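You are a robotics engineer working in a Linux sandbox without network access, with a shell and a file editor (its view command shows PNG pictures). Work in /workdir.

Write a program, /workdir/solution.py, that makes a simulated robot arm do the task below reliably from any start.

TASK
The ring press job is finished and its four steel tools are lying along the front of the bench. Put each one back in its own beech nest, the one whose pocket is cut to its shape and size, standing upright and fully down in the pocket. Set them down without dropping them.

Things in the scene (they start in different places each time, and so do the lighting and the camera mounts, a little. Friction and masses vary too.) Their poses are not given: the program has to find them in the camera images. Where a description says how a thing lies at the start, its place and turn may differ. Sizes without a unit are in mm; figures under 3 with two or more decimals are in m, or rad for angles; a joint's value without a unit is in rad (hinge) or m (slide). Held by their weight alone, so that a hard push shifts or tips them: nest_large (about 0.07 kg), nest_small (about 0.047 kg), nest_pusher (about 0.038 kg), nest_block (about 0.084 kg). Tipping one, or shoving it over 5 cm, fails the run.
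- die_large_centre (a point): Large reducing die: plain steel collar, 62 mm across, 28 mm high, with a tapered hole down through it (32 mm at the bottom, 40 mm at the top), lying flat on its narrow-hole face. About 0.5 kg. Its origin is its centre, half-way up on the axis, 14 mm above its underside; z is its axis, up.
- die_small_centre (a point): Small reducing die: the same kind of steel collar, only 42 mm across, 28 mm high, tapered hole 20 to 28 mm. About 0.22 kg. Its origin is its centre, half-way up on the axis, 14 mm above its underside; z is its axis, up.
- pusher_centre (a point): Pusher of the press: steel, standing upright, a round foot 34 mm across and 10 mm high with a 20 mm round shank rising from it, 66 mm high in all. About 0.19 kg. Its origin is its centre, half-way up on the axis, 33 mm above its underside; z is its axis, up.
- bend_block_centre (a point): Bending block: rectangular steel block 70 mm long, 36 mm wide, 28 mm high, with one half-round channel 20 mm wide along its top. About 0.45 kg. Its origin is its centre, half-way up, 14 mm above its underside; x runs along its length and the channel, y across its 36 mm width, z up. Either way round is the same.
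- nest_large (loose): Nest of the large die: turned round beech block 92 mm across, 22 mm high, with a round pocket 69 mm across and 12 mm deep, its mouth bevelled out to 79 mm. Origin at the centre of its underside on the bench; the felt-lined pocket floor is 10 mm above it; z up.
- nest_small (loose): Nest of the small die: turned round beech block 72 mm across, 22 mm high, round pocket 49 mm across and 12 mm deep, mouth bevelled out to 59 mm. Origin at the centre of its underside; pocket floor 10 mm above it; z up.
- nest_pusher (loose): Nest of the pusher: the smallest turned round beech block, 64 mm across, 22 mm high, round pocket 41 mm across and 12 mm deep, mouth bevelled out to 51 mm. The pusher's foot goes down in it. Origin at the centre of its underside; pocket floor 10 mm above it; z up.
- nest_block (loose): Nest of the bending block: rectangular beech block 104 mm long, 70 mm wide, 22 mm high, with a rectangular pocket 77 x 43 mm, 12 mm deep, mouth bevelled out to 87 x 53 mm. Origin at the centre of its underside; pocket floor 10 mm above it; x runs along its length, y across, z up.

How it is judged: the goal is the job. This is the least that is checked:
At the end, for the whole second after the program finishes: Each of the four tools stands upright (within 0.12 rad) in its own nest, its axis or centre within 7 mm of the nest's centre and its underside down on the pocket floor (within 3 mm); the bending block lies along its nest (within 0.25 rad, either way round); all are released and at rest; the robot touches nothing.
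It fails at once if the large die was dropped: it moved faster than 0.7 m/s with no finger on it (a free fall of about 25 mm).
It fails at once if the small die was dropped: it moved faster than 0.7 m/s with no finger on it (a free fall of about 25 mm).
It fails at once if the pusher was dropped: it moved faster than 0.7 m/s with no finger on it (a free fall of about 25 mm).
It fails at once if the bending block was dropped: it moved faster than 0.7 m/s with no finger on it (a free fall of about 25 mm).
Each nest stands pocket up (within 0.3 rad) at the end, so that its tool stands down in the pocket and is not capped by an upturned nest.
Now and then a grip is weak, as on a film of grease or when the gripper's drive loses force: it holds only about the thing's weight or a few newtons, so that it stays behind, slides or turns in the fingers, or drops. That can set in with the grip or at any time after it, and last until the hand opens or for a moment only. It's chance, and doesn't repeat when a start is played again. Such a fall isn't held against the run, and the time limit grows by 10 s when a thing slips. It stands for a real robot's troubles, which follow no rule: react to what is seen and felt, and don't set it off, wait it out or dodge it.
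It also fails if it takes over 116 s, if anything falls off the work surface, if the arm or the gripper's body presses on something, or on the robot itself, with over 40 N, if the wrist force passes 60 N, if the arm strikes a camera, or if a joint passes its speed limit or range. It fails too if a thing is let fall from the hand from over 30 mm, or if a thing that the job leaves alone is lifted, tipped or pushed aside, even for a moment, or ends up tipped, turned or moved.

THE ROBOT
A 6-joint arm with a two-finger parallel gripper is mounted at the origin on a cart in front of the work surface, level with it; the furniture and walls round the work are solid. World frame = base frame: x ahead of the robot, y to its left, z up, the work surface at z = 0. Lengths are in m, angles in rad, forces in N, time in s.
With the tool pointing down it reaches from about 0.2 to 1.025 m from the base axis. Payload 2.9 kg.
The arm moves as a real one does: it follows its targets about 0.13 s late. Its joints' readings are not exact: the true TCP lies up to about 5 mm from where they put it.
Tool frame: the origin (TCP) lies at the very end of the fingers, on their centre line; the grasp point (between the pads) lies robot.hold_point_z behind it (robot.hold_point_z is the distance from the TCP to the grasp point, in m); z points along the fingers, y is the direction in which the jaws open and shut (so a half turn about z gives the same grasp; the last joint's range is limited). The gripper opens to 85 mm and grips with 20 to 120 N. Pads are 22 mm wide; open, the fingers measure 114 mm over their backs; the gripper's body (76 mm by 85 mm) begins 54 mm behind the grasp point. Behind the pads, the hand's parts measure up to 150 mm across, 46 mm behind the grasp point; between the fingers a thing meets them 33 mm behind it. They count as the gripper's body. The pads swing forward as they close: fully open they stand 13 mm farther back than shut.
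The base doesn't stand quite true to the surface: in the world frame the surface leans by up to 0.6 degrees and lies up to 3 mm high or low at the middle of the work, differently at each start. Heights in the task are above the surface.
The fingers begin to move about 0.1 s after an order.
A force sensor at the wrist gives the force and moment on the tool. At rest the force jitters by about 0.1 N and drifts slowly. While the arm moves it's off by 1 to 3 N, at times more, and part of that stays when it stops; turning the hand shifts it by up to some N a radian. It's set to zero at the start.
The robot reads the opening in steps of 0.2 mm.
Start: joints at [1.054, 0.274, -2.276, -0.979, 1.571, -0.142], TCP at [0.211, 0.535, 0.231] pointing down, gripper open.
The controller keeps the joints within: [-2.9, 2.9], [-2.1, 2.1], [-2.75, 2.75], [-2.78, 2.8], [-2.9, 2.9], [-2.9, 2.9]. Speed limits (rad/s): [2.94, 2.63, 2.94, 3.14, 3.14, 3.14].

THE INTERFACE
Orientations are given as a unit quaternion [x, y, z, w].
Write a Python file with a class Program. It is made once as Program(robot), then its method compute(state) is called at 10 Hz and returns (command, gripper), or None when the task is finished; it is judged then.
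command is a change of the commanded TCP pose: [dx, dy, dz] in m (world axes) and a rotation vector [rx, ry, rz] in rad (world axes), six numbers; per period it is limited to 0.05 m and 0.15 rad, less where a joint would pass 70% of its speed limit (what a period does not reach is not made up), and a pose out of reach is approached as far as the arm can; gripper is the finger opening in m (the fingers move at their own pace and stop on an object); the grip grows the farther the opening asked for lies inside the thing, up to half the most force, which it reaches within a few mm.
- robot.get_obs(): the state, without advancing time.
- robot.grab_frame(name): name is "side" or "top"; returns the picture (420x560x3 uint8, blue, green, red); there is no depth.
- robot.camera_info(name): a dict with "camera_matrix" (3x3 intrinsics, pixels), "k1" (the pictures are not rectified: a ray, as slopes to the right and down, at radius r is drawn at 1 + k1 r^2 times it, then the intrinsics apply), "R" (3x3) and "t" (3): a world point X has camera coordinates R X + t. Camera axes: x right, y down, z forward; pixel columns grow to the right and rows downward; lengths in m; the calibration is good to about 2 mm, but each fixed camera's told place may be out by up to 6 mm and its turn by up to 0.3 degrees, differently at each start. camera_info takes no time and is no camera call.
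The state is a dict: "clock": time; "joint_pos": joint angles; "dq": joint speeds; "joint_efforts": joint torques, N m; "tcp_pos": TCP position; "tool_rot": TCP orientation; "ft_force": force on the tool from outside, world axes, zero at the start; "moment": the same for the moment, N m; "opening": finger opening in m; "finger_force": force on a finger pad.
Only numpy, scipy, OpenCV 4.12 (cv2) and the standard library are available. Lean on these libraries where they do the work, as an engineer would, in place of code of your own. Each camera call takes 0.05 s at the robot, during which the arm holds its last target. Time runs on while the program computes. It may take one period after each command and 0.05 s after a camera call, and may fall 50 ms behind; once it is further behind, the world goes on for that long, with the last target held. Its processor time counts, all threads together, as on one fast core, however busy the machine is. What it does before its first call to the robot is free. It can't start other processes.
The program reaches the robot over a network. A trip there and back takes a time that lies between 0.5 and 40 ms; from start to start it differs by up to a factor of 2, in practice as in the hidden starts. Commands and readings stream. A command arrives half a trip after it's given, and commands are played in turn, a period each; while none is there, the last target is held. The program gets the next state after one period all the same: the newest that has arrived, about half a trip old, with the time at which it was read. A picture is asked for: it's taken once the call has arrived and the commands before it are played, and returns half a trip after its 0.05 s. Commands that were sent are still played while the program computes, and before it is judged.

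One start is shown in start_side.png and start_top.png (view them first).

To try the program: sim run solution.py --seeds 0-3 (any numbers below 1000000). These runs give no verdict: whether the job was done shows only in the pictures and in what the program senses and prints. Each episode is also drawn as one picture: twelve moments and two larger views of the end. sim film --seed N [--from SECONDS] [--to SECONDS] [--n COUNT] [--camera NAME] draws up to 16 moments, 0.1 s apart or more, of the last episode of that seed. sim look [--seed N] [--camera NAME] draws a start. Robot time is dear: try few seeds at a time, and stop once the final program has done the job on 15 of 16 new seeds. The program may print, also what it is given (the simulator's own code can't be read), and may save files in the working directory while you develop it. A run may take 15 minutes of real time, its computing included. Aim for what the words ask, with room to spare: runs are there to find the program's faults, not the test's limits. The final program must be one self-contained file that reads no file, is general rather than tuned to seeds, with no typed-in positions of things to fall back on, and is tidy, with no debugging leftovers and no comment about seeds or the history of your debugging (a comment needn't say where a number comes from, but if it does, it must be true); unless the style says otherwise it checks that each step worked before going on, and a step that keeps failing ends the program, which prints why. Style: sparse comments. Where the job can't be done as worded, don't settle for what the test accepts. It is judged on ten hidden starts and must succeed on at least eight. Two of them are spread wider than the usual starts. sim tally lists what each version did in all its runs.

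View /workdir/start_side.png

View /workdir/start_top.png

```bash
cd /workdir; ls -la; sim --help; sim run --help; sim look --help; sim film --help; nproc; python3 -c "import cv2,scipy,sys;print(cv2.__version__,scipy.__version__,sys.version)"
```

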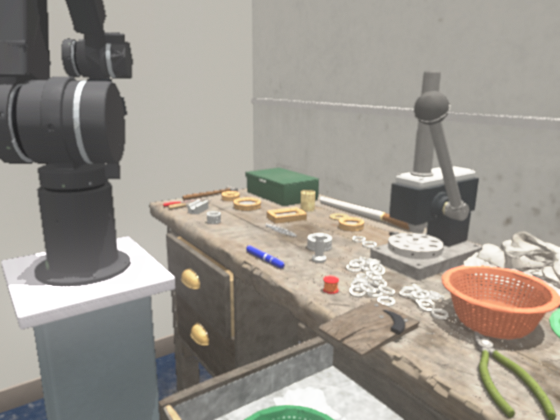

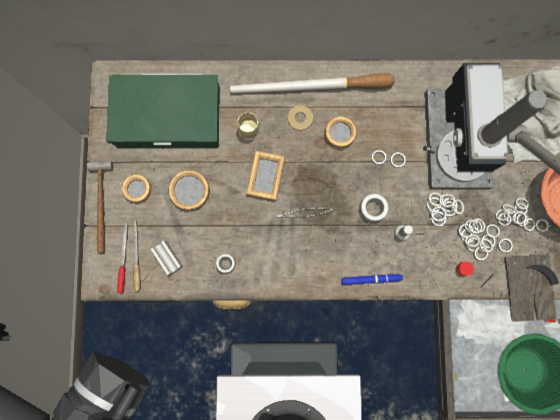

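```text
total 600
drwxr-xr-x  3 agent agent   4096 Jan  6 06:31 .
drwxr-xr-x 23 root  root    4096 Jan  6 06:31 ..
drwxr-xr-x  2 agent agent   4096 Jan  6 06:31 pics
-rw-r--r--  1 agent agent 286194 Jan  1  1970 start_side.png
-rw-r--r--  1 agent agent 313032 Jan  1  1970 start_top.png
usage: sim [-h] {run,look,film,tally} ...

positional arguments:
  {run,look,film,tally}

options:
  -h, --help            show this help message and exit
usage: sim run [-h] [--seeds SEEDS] [--film] program

positional arguments:
  program

options:
  -h, --help     show this help message and exit
  --seeds SEEDS
  --film
usage: sim look [-h] [--seed SEED] [--camera CAMERA]

options:
  -h, --help       show this help message and exit
  --seed SEED
  --camera CAMERA
usage: sim film [-h] [--seed SEED] [--from START] [--to STOP] [--n N]
                [--camera CAMERA]

options:
  -h, --help       show this help message and exit
  --seed SEED
  --from START
  --to STOP
  --n N
  --camera CAMERA
4
4.12.0 1.16.1 3.13.15 (main, Aug  5 2026, 12:25:43) [GCC 15.3.0]
```

```bash
cd /workdir; ls pics; for s in 0 1 2; do sim look --seed $s --camera top; done; ls pics; sim tally
```

```text
picture: /workdir/pics/look_1.png
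picture: /workdir/pics/look_2.png
picture: /workdir/pics/look_3.png
look_1.png
look_2.png
look_3.png
no runs yet
```

View /workdir/pics/look_1.png

View /workdir/pics/look_2.png

View /workdir/pics/look_3.png

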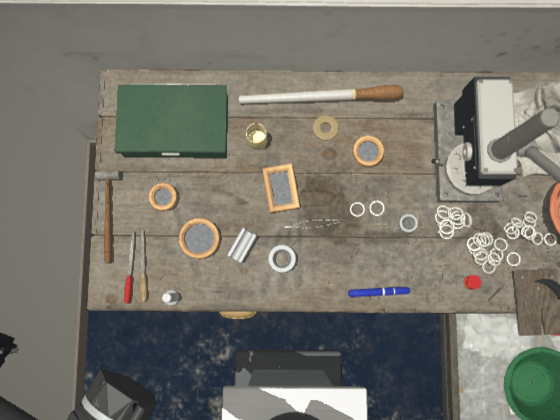

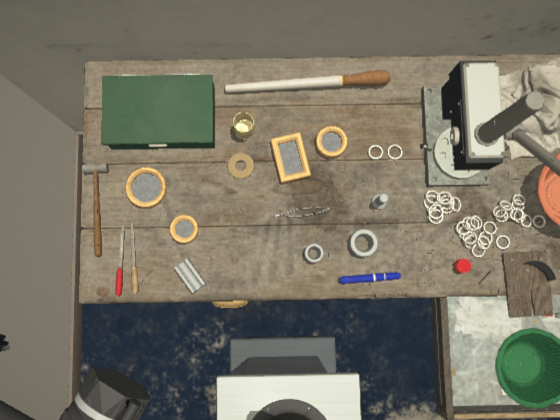

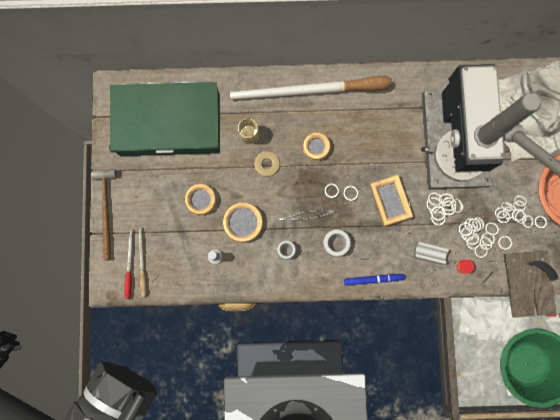

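```bash
cd /workdir; mkdir -p data dev; cat > dev/probe.py <<'EOF'
import numpy as np, pickle, os, time
class Program:
    def __init__(self, robot):
        self.r = robot
    def compute(self, s):
        r = self.r
        d = dict(state=s, hold=r.hold_point_z, attrs=[a for a in dir(r) if not a.startswith('_')])
        for n in ('top','side'):
            d[n] = [r.grab_frame(n) for _ in range(4)]
            d[n+'_info'] = r.camera_info(n)
        k = len([f for f in os.listdir('/workdir/data') if f.startswith('p')])
        pickle.dump(d, open('/workdir/data/p%03d.pkl' % k, 'wb'))
        print(k, s, d['hold'], d['attrs'], d['top_info'], d['side_info'])
        return None
EOF
time sim run dev/probe.py --seeds 0-1; ls data pics
```

```text
seed 0: ran (1.73 s)
  peaks (forces smoothed over 0.04 s; joint_speed as a share of its limit): {'wrist_N': 0.02, 'joint_speed': 0.0}
  printed:
    1 {'clock': 0.0, 'joint_pos': array([ 1.05367491,  0.27428251, -2.27614012, -0.97845874,  1.57080002,
           -0.14236774]), 'dq': array([ 0.00108526, -0.00062899, -0.00237361, -0.00172644, -0.00207254,
            0.00037976]), 'joint_efforts': array([-4.45726745e-02, -4.02615471e+01,  2.77070095e+01, -6.36533108e+00,
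           -2.94707483e-03,  3.98416292e-03]), 'tcp_pos': array([0.21035195, 0.53474739, 0.2308171 ]), 'tool_rot': array([ 8.26451102e-01,  5.63008201e-01, -5.25034669e-04,  2.55237987e-04]), 'ft_force': array([0., 0., 0.]), 'moment': array([-7.30502242e-05, -1.02783999e-03,  6.21751100e-04]), 'finger_force': 0.0, 'opening': 0.085456} 0.0187 ['MotionError', 'camera_info', 'get_obs', 'grab_frame', 'hold_point_z'] {'camera_matrix': array([[588.45414274,   0.        , 276.57042393],
           [  0.        , 588.45414274, 204.16147201],
           [  0.        ,   0.        ,   1.        ]]), 'k1': 0.001863650262973594, 'R': array([[ 0.0026205 , -0.99999079, -0.00339835],
           [-0.98813346, -0.00206749, -0.1535838 ],
           [ 0.15357536,  0.00376049, -0.98812978]]), 't': array([0.04032506, 0.5586913 , 1.28413297])} {'camera_matrix': array([[456.18466821,   0.        , 273.51115792],
           [  0.        , 456.18466821, 209.98150016],
           [  0.        ,   0.        ,   1.        ]]), 'k1': 0.024974335778433773, 'R': array([[ 0.80728252, -0.5895853 , -0.02615535],
           [-0.17224022, -0.19298539, -0.96596581],
           [ 0.56447165,  0.78431232, -0.25734403]]), 't': array([-0.42680605,  0.15029162,  1.01282752])}
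seed 1: ran (1.72 s)
  peaks (forces smoothed over 0.04 s; joint_speed as a share of its limit): {'wrist_N': 0.02, 'joint_speed': 0.0}
  printed:
    0 {'clock': 0.0, 'joint_pos': array([ 1.0537117 ,  0.27430809, -2.27618892, -0.97848971,  1.57080951,
           -0.14228417]), 'dq': array([-0.00053365,  0.00049335, -0.00177411, -0.00025943,  0.00189041,
            0.00156699]), 'joint_efforts': array([-3.47971754e-01, -4.98570277e+01,  2.79861347e+01, -8.59691543e+00,
            4.00675532e-03,  9.24234987e-03]), 'tcp_pos': array([0.21031992, 0.53473774, 0.2307883 ]), 'tool_rot': array([ 8.26464263e-01,  5.62988859e-01, -5.46594280e-04,  2.60559124e-04]), 'ft_force': array([0., 0., 0.]), 'moment': array([0.01191325, 0.00794171, 0.00448904]), 'finger_force': 0.0, 'opening': 0.085456} 0.0187 ['MotionError', 'camera_info', 'get_obs', 'grab_frame', 'hold_point_z'] {'camera_matrix': array([[588.45414274,   0.        , 276.57042393],
           [  0.        , 588.45414274, 204.16147201],
           [  0.        ,   0.        ,   1.        ]]), 'k1': 0.001863650262973594, 'R': array([[-0.01912264, -0.99980514,  0.00490021],
           [-0.9924452 ,  0.01838734, -0.12130309],
           [ 0.12118935, -0.00718283, -0.99260342]]), 't': array([0.03461067, 0.52569383, 1.29494958])} {'camera_matrix': array([[456.18466821,   0.        , 273.51115792],
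           [  0.        , 456.18466821, 209.98150016],
           [  0.        ,   0.        ,   1.        ]]), 'k1': 0.024974335778433773, 'R': array([[ 0.81208433, -0.58330892, -0.01642401],
           [-0.18707653, -0.23358226, -0.95417069],
           [ 0.55273992,  0.77793961, -0.2988119 ]]), 't': array([-0.43550068,  0.13819918,  1.01270127])}
2 run
data:
p000.pkl
p001.pkl

pics:
look_1.png
look_2.png
look_3.png

real	0m7.303s
user	0m0.043s
sys	0m0.008s
```

```bash
cd /workdir; cat > dev/zoom.py <<'EOF'
import pickle, numpy as np, cv2
d = pickle.load(open('data/p001.pkl','rb'))
for n in ('top','side'):
    a = np.array(d[n]).astype(float)
    print(n, a.std(0,ddof=1).mean(), a.mean((1,2,3)))
t = np.mean(d['top'],0).astype(np.uint8)
cv2.imwrite('pics/z_top.png', cv2.resize(t[120:320,130:440],None,fx=5,fy=5,interpolation=cv2.INTER_CUBIC))
t = np.mean(d['side'],0).astype(np.uint8)
cv2.imwrite('pics/z_side.png', cv2.resize(t[160:310,140:420],None,fx=5,fy=5,interpolation=cv2.INTER_CUBIC))
for n in ('top','side'):
    i=d[n+'_info']; print(-i['R'].T@i['t'])
EOF
python3 dev/zoom.py
```

View /workdir/pics/z_top.png

View /workdir/pics/z_side.png

```text
top 0.4641884534134745 [115.09750992 115.09797902 115.09644416 115.09717829]
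side 0.5598171890657068 [134.9204691  134.91971797 134.91958333 134.92193027]
[0.35474472 0.0366508  1.35483301]
[-0.20127309 -1.01700759  0.39465843]
```

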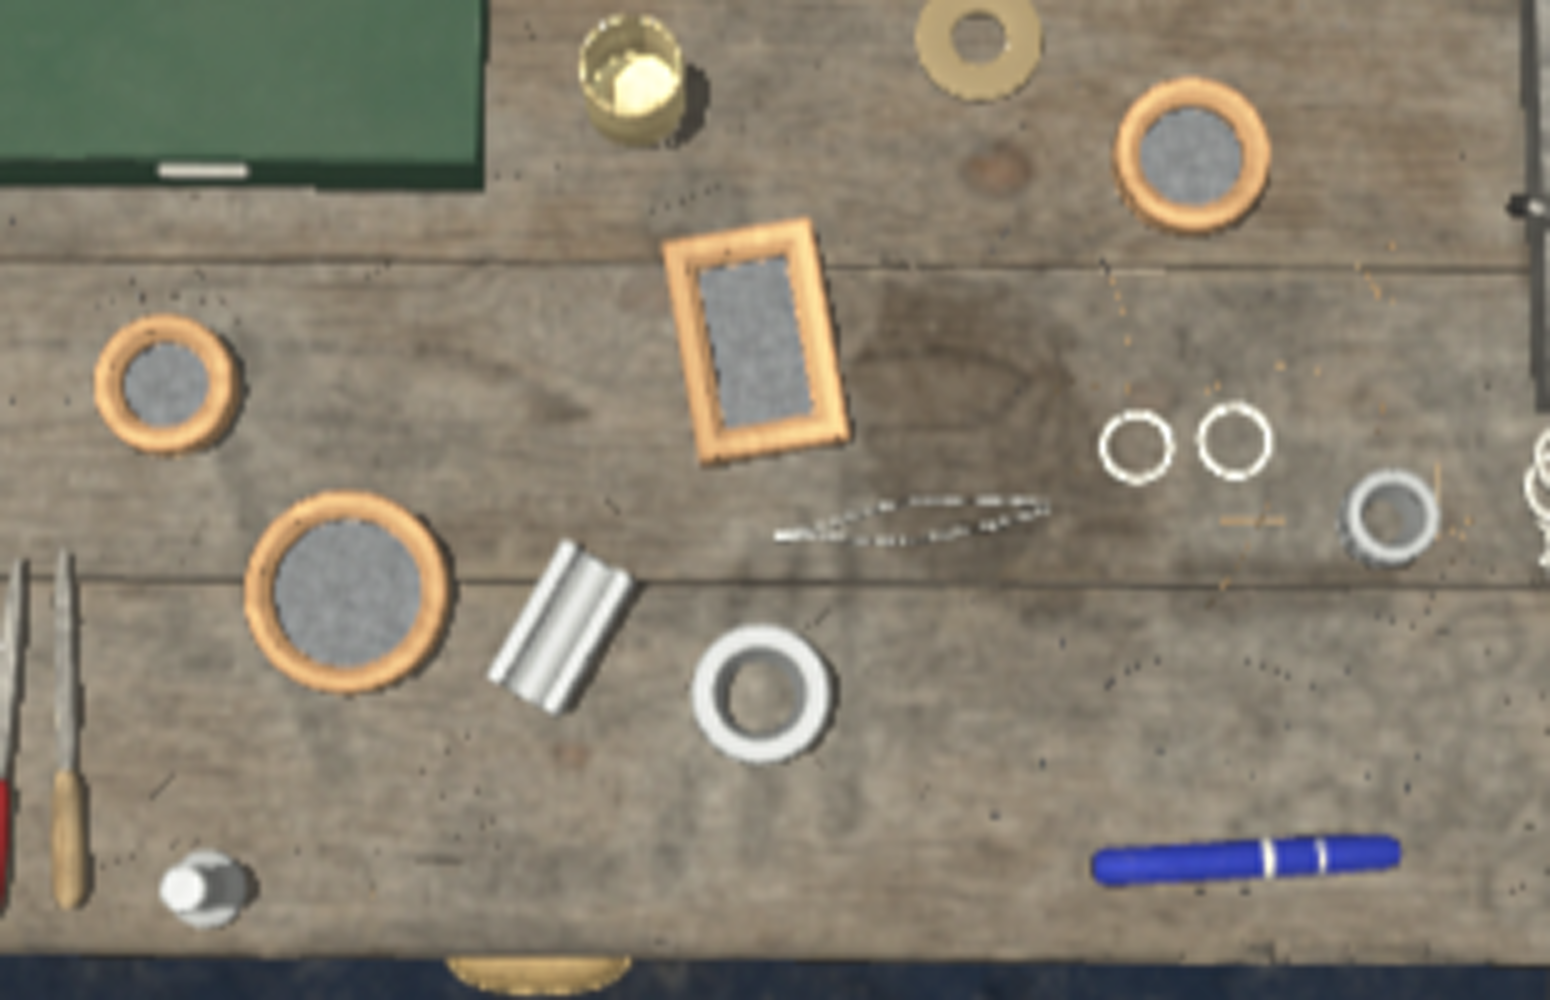

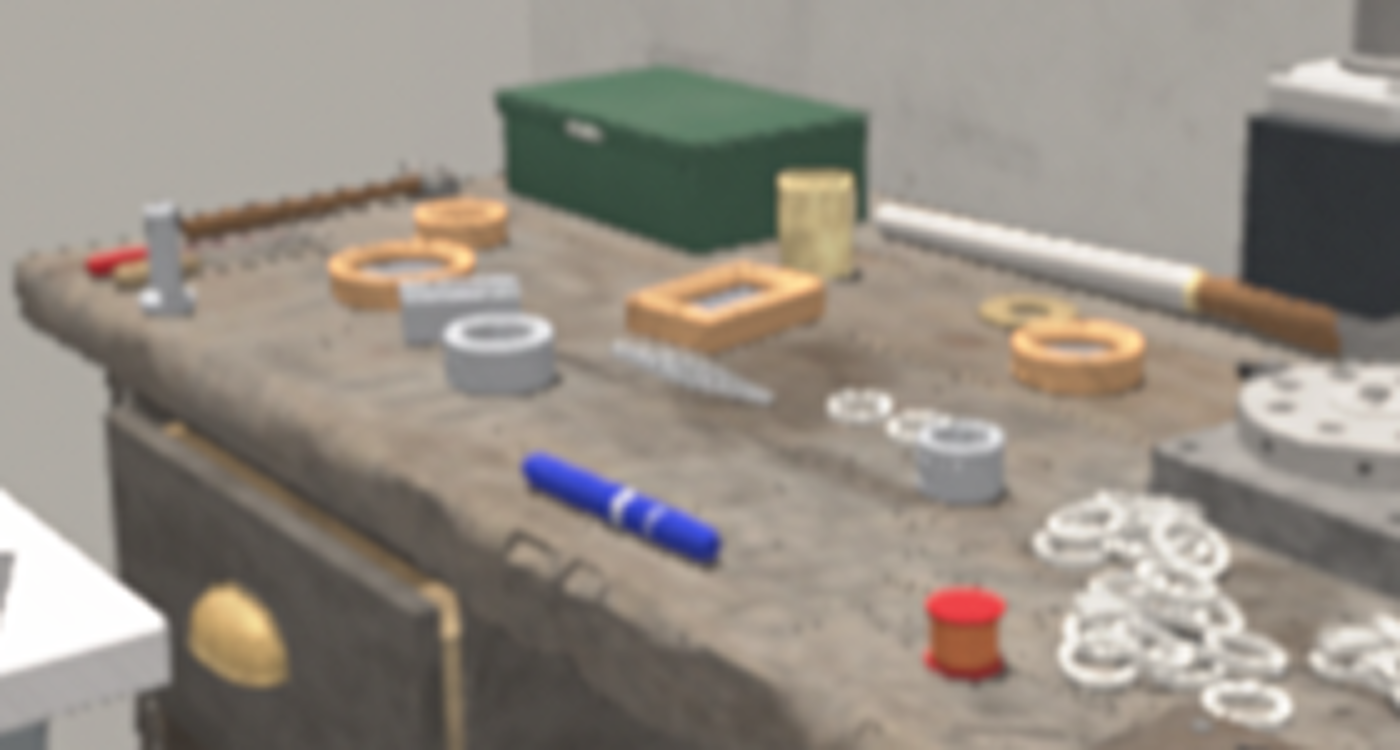

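```bash
cd /workdir; rm data/*; cat > dev/probe.py <<'EOF'
import numpy as np, pickle, os, time, hashlib
class Program:
    def __init__(self, robot):
        self.r = robot
    def compute(self, s):
        r = self.r
        d = dict(state=s)
        for n in ('top','side'):
            d[n] = r.grab_frame(n)
            d[n+'_info'] = r.camera_info(n)
        k = hashlib.md5(d['top_info']['t'].tobytes()).hexdigest()[:6]
        pickle.dump(d, open('/workdir/data/h%s.pkl' % k, 'wb'))
        print('KEY', k)
        return None
EOF
sim run dev/probe.py --seeds 0-39 > dev/probe.log; python3 - <<'EOF'
import re,os
t=open('/workdir/dev/probe.log').read()
for s,k in re.findall(r'seed (\d+):.*?KEY (\w+)',t,re.S):
    os.rename(f'/workdir/data/h{k}.pkl',f'/workdir/data/s{int(s):03d}.pkl')
EOF
ls data; head -8 dev/probe.log; sim tally
python3 - <<'EOF'
import pickle,numpy as np,cv2,glob
fs=sorted(glob.glob('/workdir/data/s*.pkl'))
for b in range(0,40,20):
    ims=[]
    for f in fs[b:b+20]:
        im=pickle.load(open(f,'rb'))['top'][80:330,80:520].copy()
        cv2.putText(im,f[-7:-4],(5,15),0,.5,(0,255,255))
        ims.append(im)
    cv2.imwrite(f'/workdir/pics/m{b}.png',np.vstack([np.hstack(ims[i:i+4]) for i in range(0,20,4)]))
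EOF
```

View /workdir/pics/m0.png

View /workdir/pics/m20.png

```text
s000.pkl
s001.pkl
s002.pkl
s003.pkl
s004.pkl
s005.pkl
s006.pkl
s007.pkl
s008.pkl
s009.pkl
s010.pkl
s011.pkl
s012.pkl
s013.pkl
s014.pkl
s015.pkl
s016.pkl
s017.pkl
s018.pkl
s019.pkl
s020.pkl
s021.pkl
s022.pkl
s023.pkl
s024.pkl
s025.pkl
s026.pkl
s027.pkl
s028.pkl
s029.pkl
s030.pkl
s031.pkl
s032.pkl
s033.pkl
s034.pkl
s035.pkl
s036.pkl
s037.pkl
s038.pkl
s039.pkl
seed 0: ran (1.41 s)
  peaks (forces smoothed over 0.04 s; joint_speed as a share of its limit): {'wrist_N': 0.02, 'joint_speed': 0.0}
  printed:
    KEY 799306
seed 1: ran (1.41 s)
  peaks (forces smoothed over 0.04 s; joint_speed as a share of its limit): {'wrist_N': 0.02, 'joint_speed': 0.0}
  printed:
    KEY 799320
version 1, dev/probe.py: 2 runs, on seeds 0-1; peak wrist force 0 N, highest fall 0 mm, largest shift of a thing to be left alone 0 mm
version 2, dev/probe.py: 40 runs, on seeds 0-39; peak wrist force 0 N, highest fall 0 mm, largest shift of a thing to be left alone 0 mm
The program as it stands hasn't run.
```

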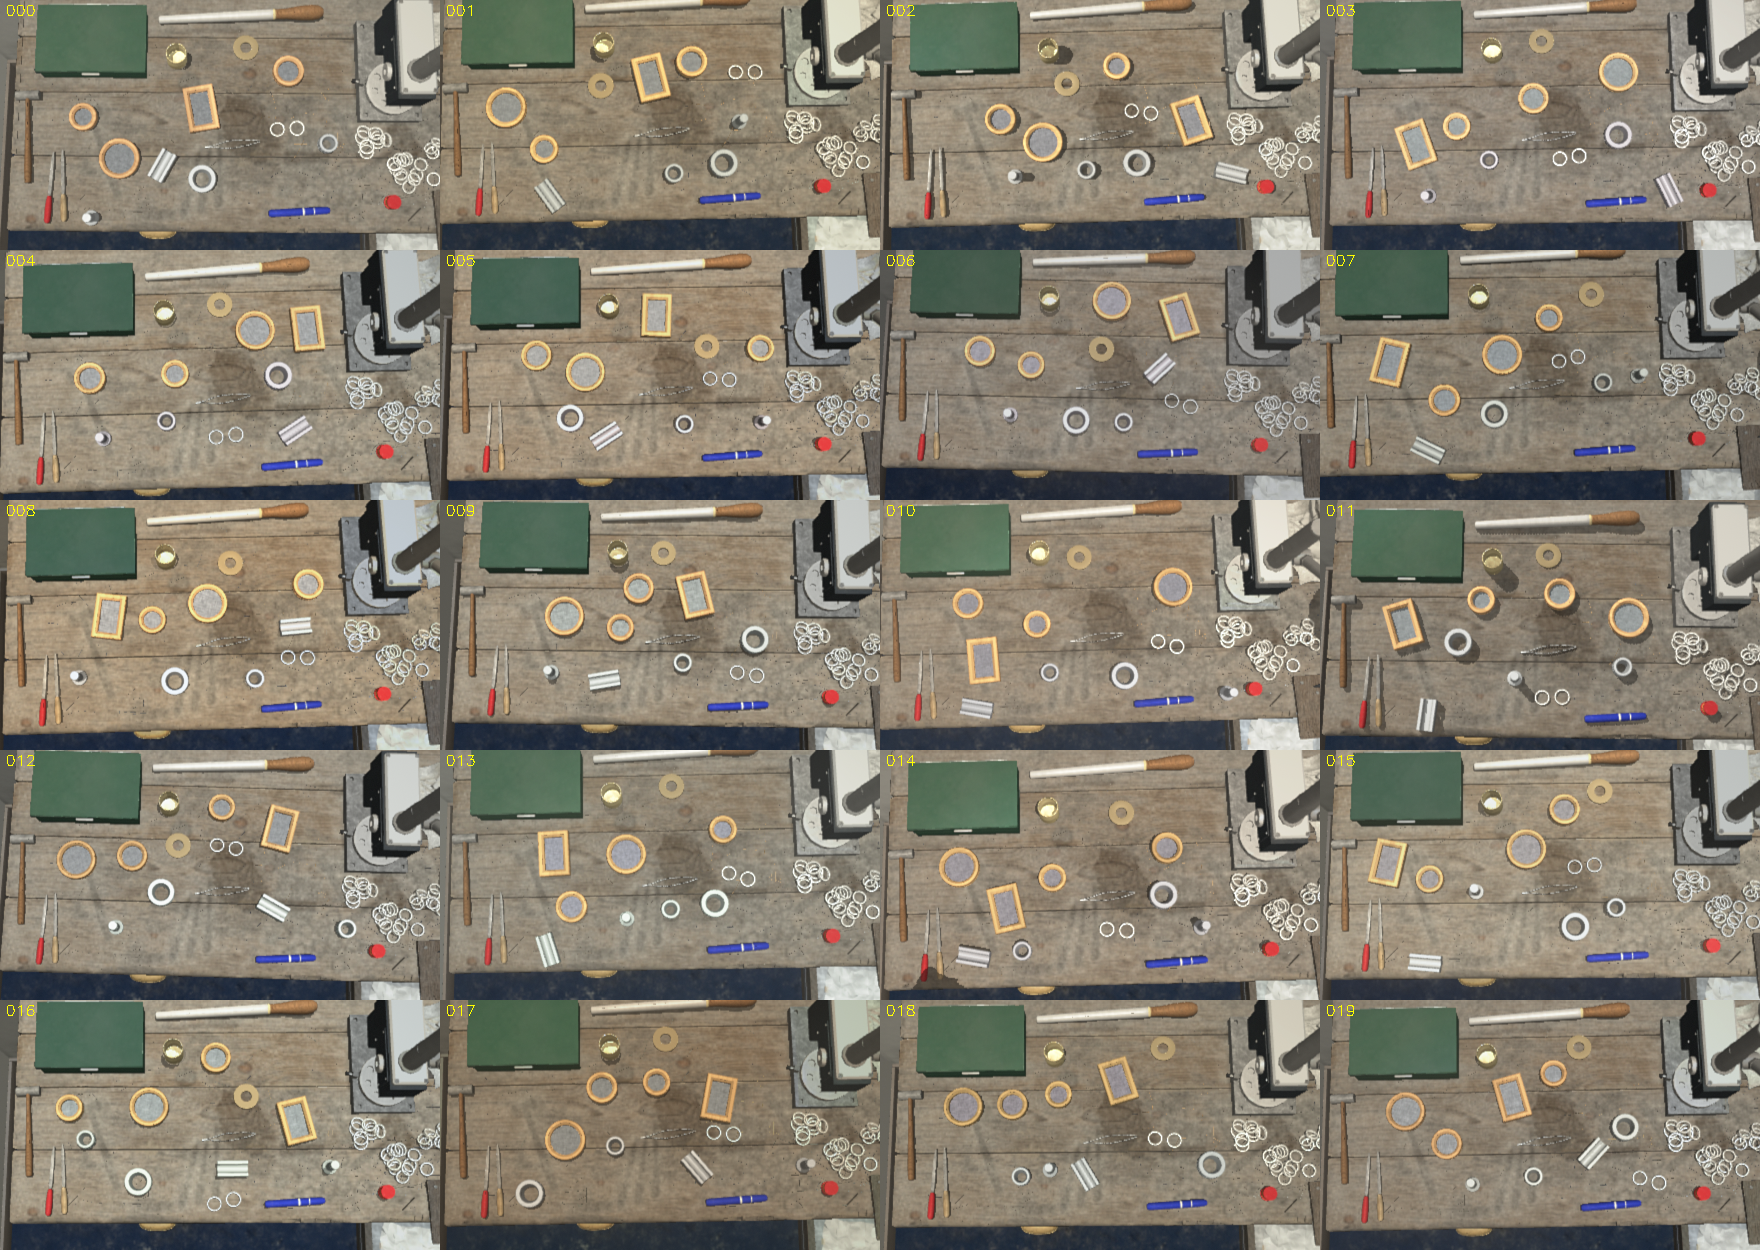

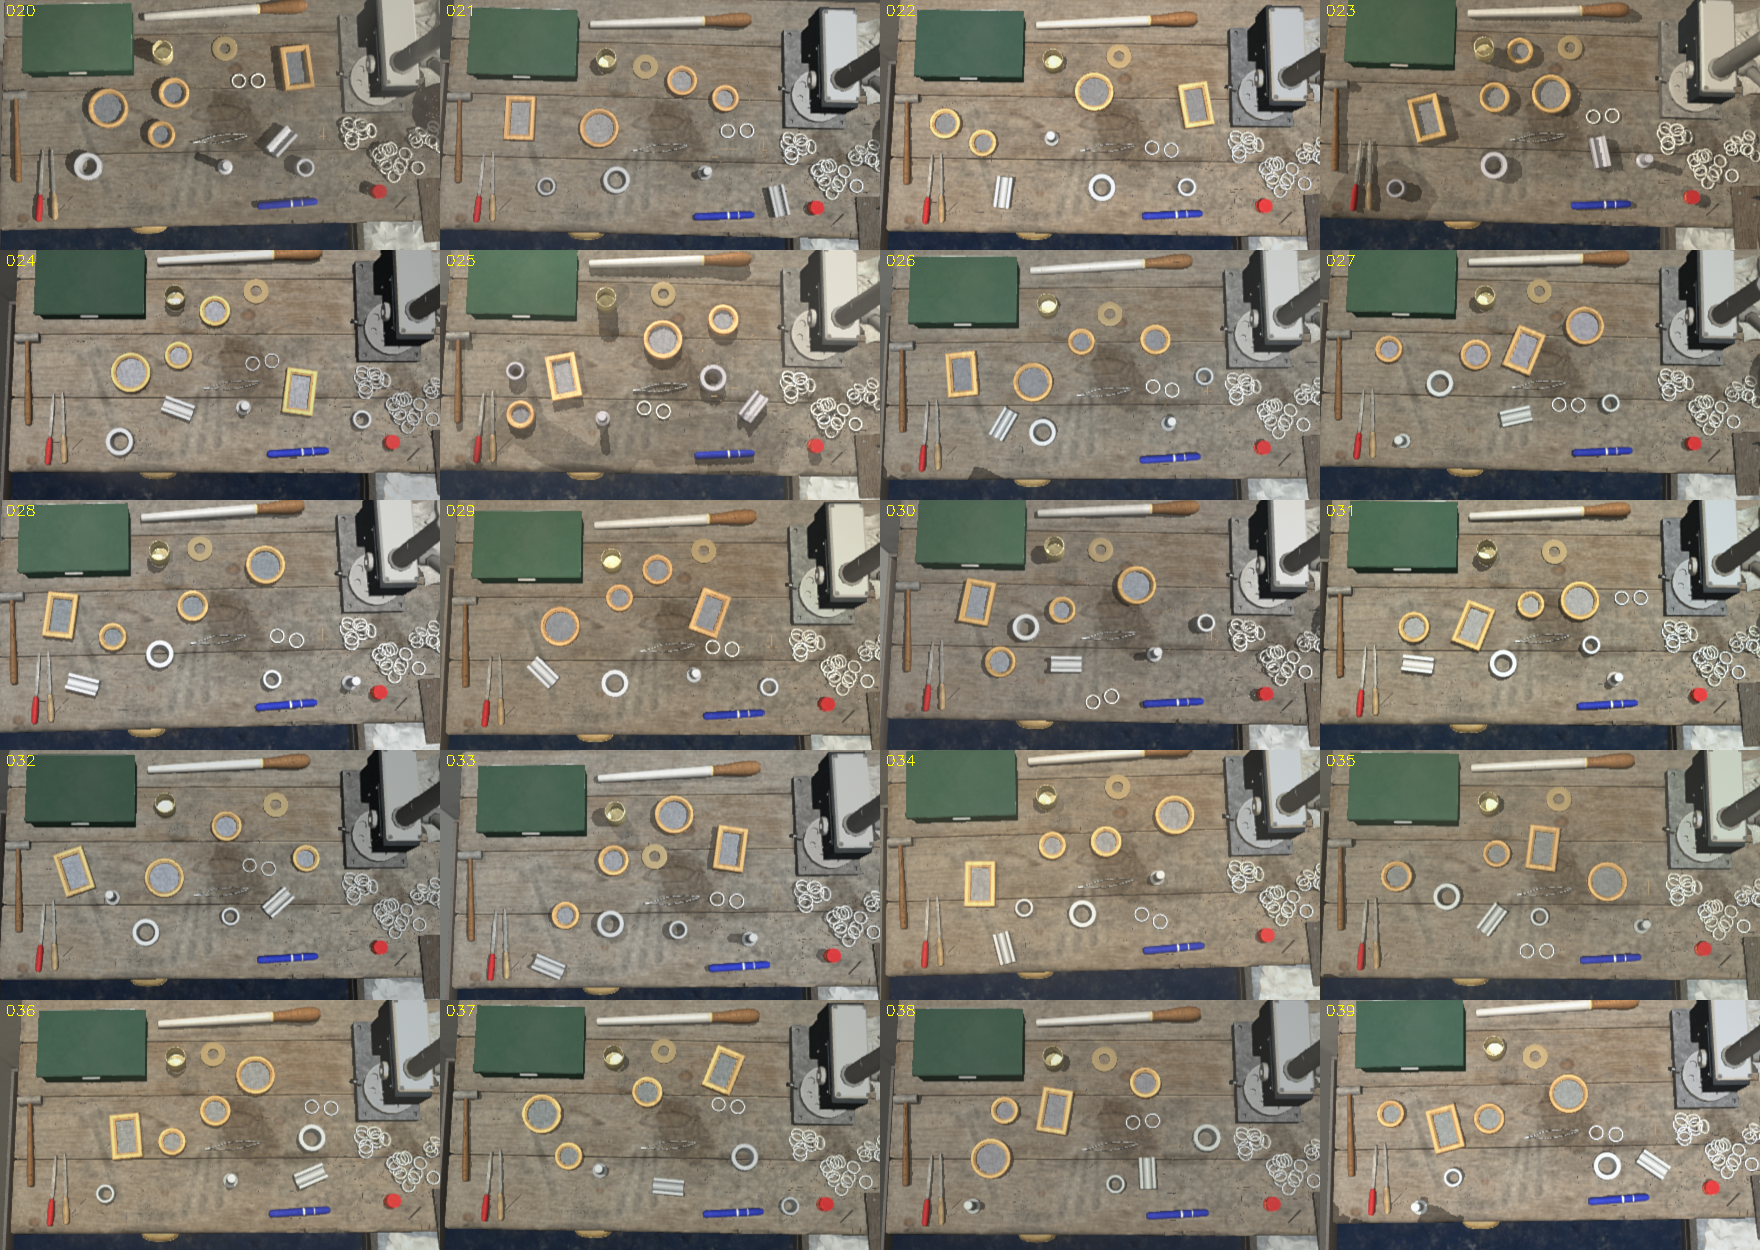

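```bash
cd /workdir; cat > dev/feat.py <<'EOF'
import pickle, numpy as np, cv2
def proj(i,X):
    c=X@i['R'].T+i['t']; s=c[...,:2]/c[...,2:]; s=s*(1+i['k1']*(s**2).sum(-1,keepdims=True)); K=i['camera_matrix']
    return s*[K[0,0],K[1,1]]+K[:2,2]
xs=np.arange(.85,.28,-.002); ys=np.arange(.55,-.55,-.002)
X,Y=np.meshgrid(xs,ys,indexing='ij')
rows=[]
for s in (20,23,17,35):
    d=pickle.load(open(f'data/s{s:03d}.pkl','rb'))
    uv=proj(d['top_info'],np.dstack([X,Y,0*X+.025])).astype(np.float32)
    o=cv2.remap(d['top'],uv,None,cv2.INTER_LINEAR)
    l=np.log(o.astype(np.float32)+8); c=l[...,0]-l[...,2]; c-=np.median(c)
    g=l[...,0]-np.median(l[...,0])
    f=lambda a:cv2.cvtColor(np.clip(a,0,255).astype(np.uint8),cv2.COLOR_GRAY2BGR)
    rows.append(np.hstack([o,f(128+c*300),f(128+g*150)]))
cv2.imwrite('pics/feat.png',np.vstack(rows))
EOF
python3 dev/feat.py
```

View /workdir/pics/feat.png

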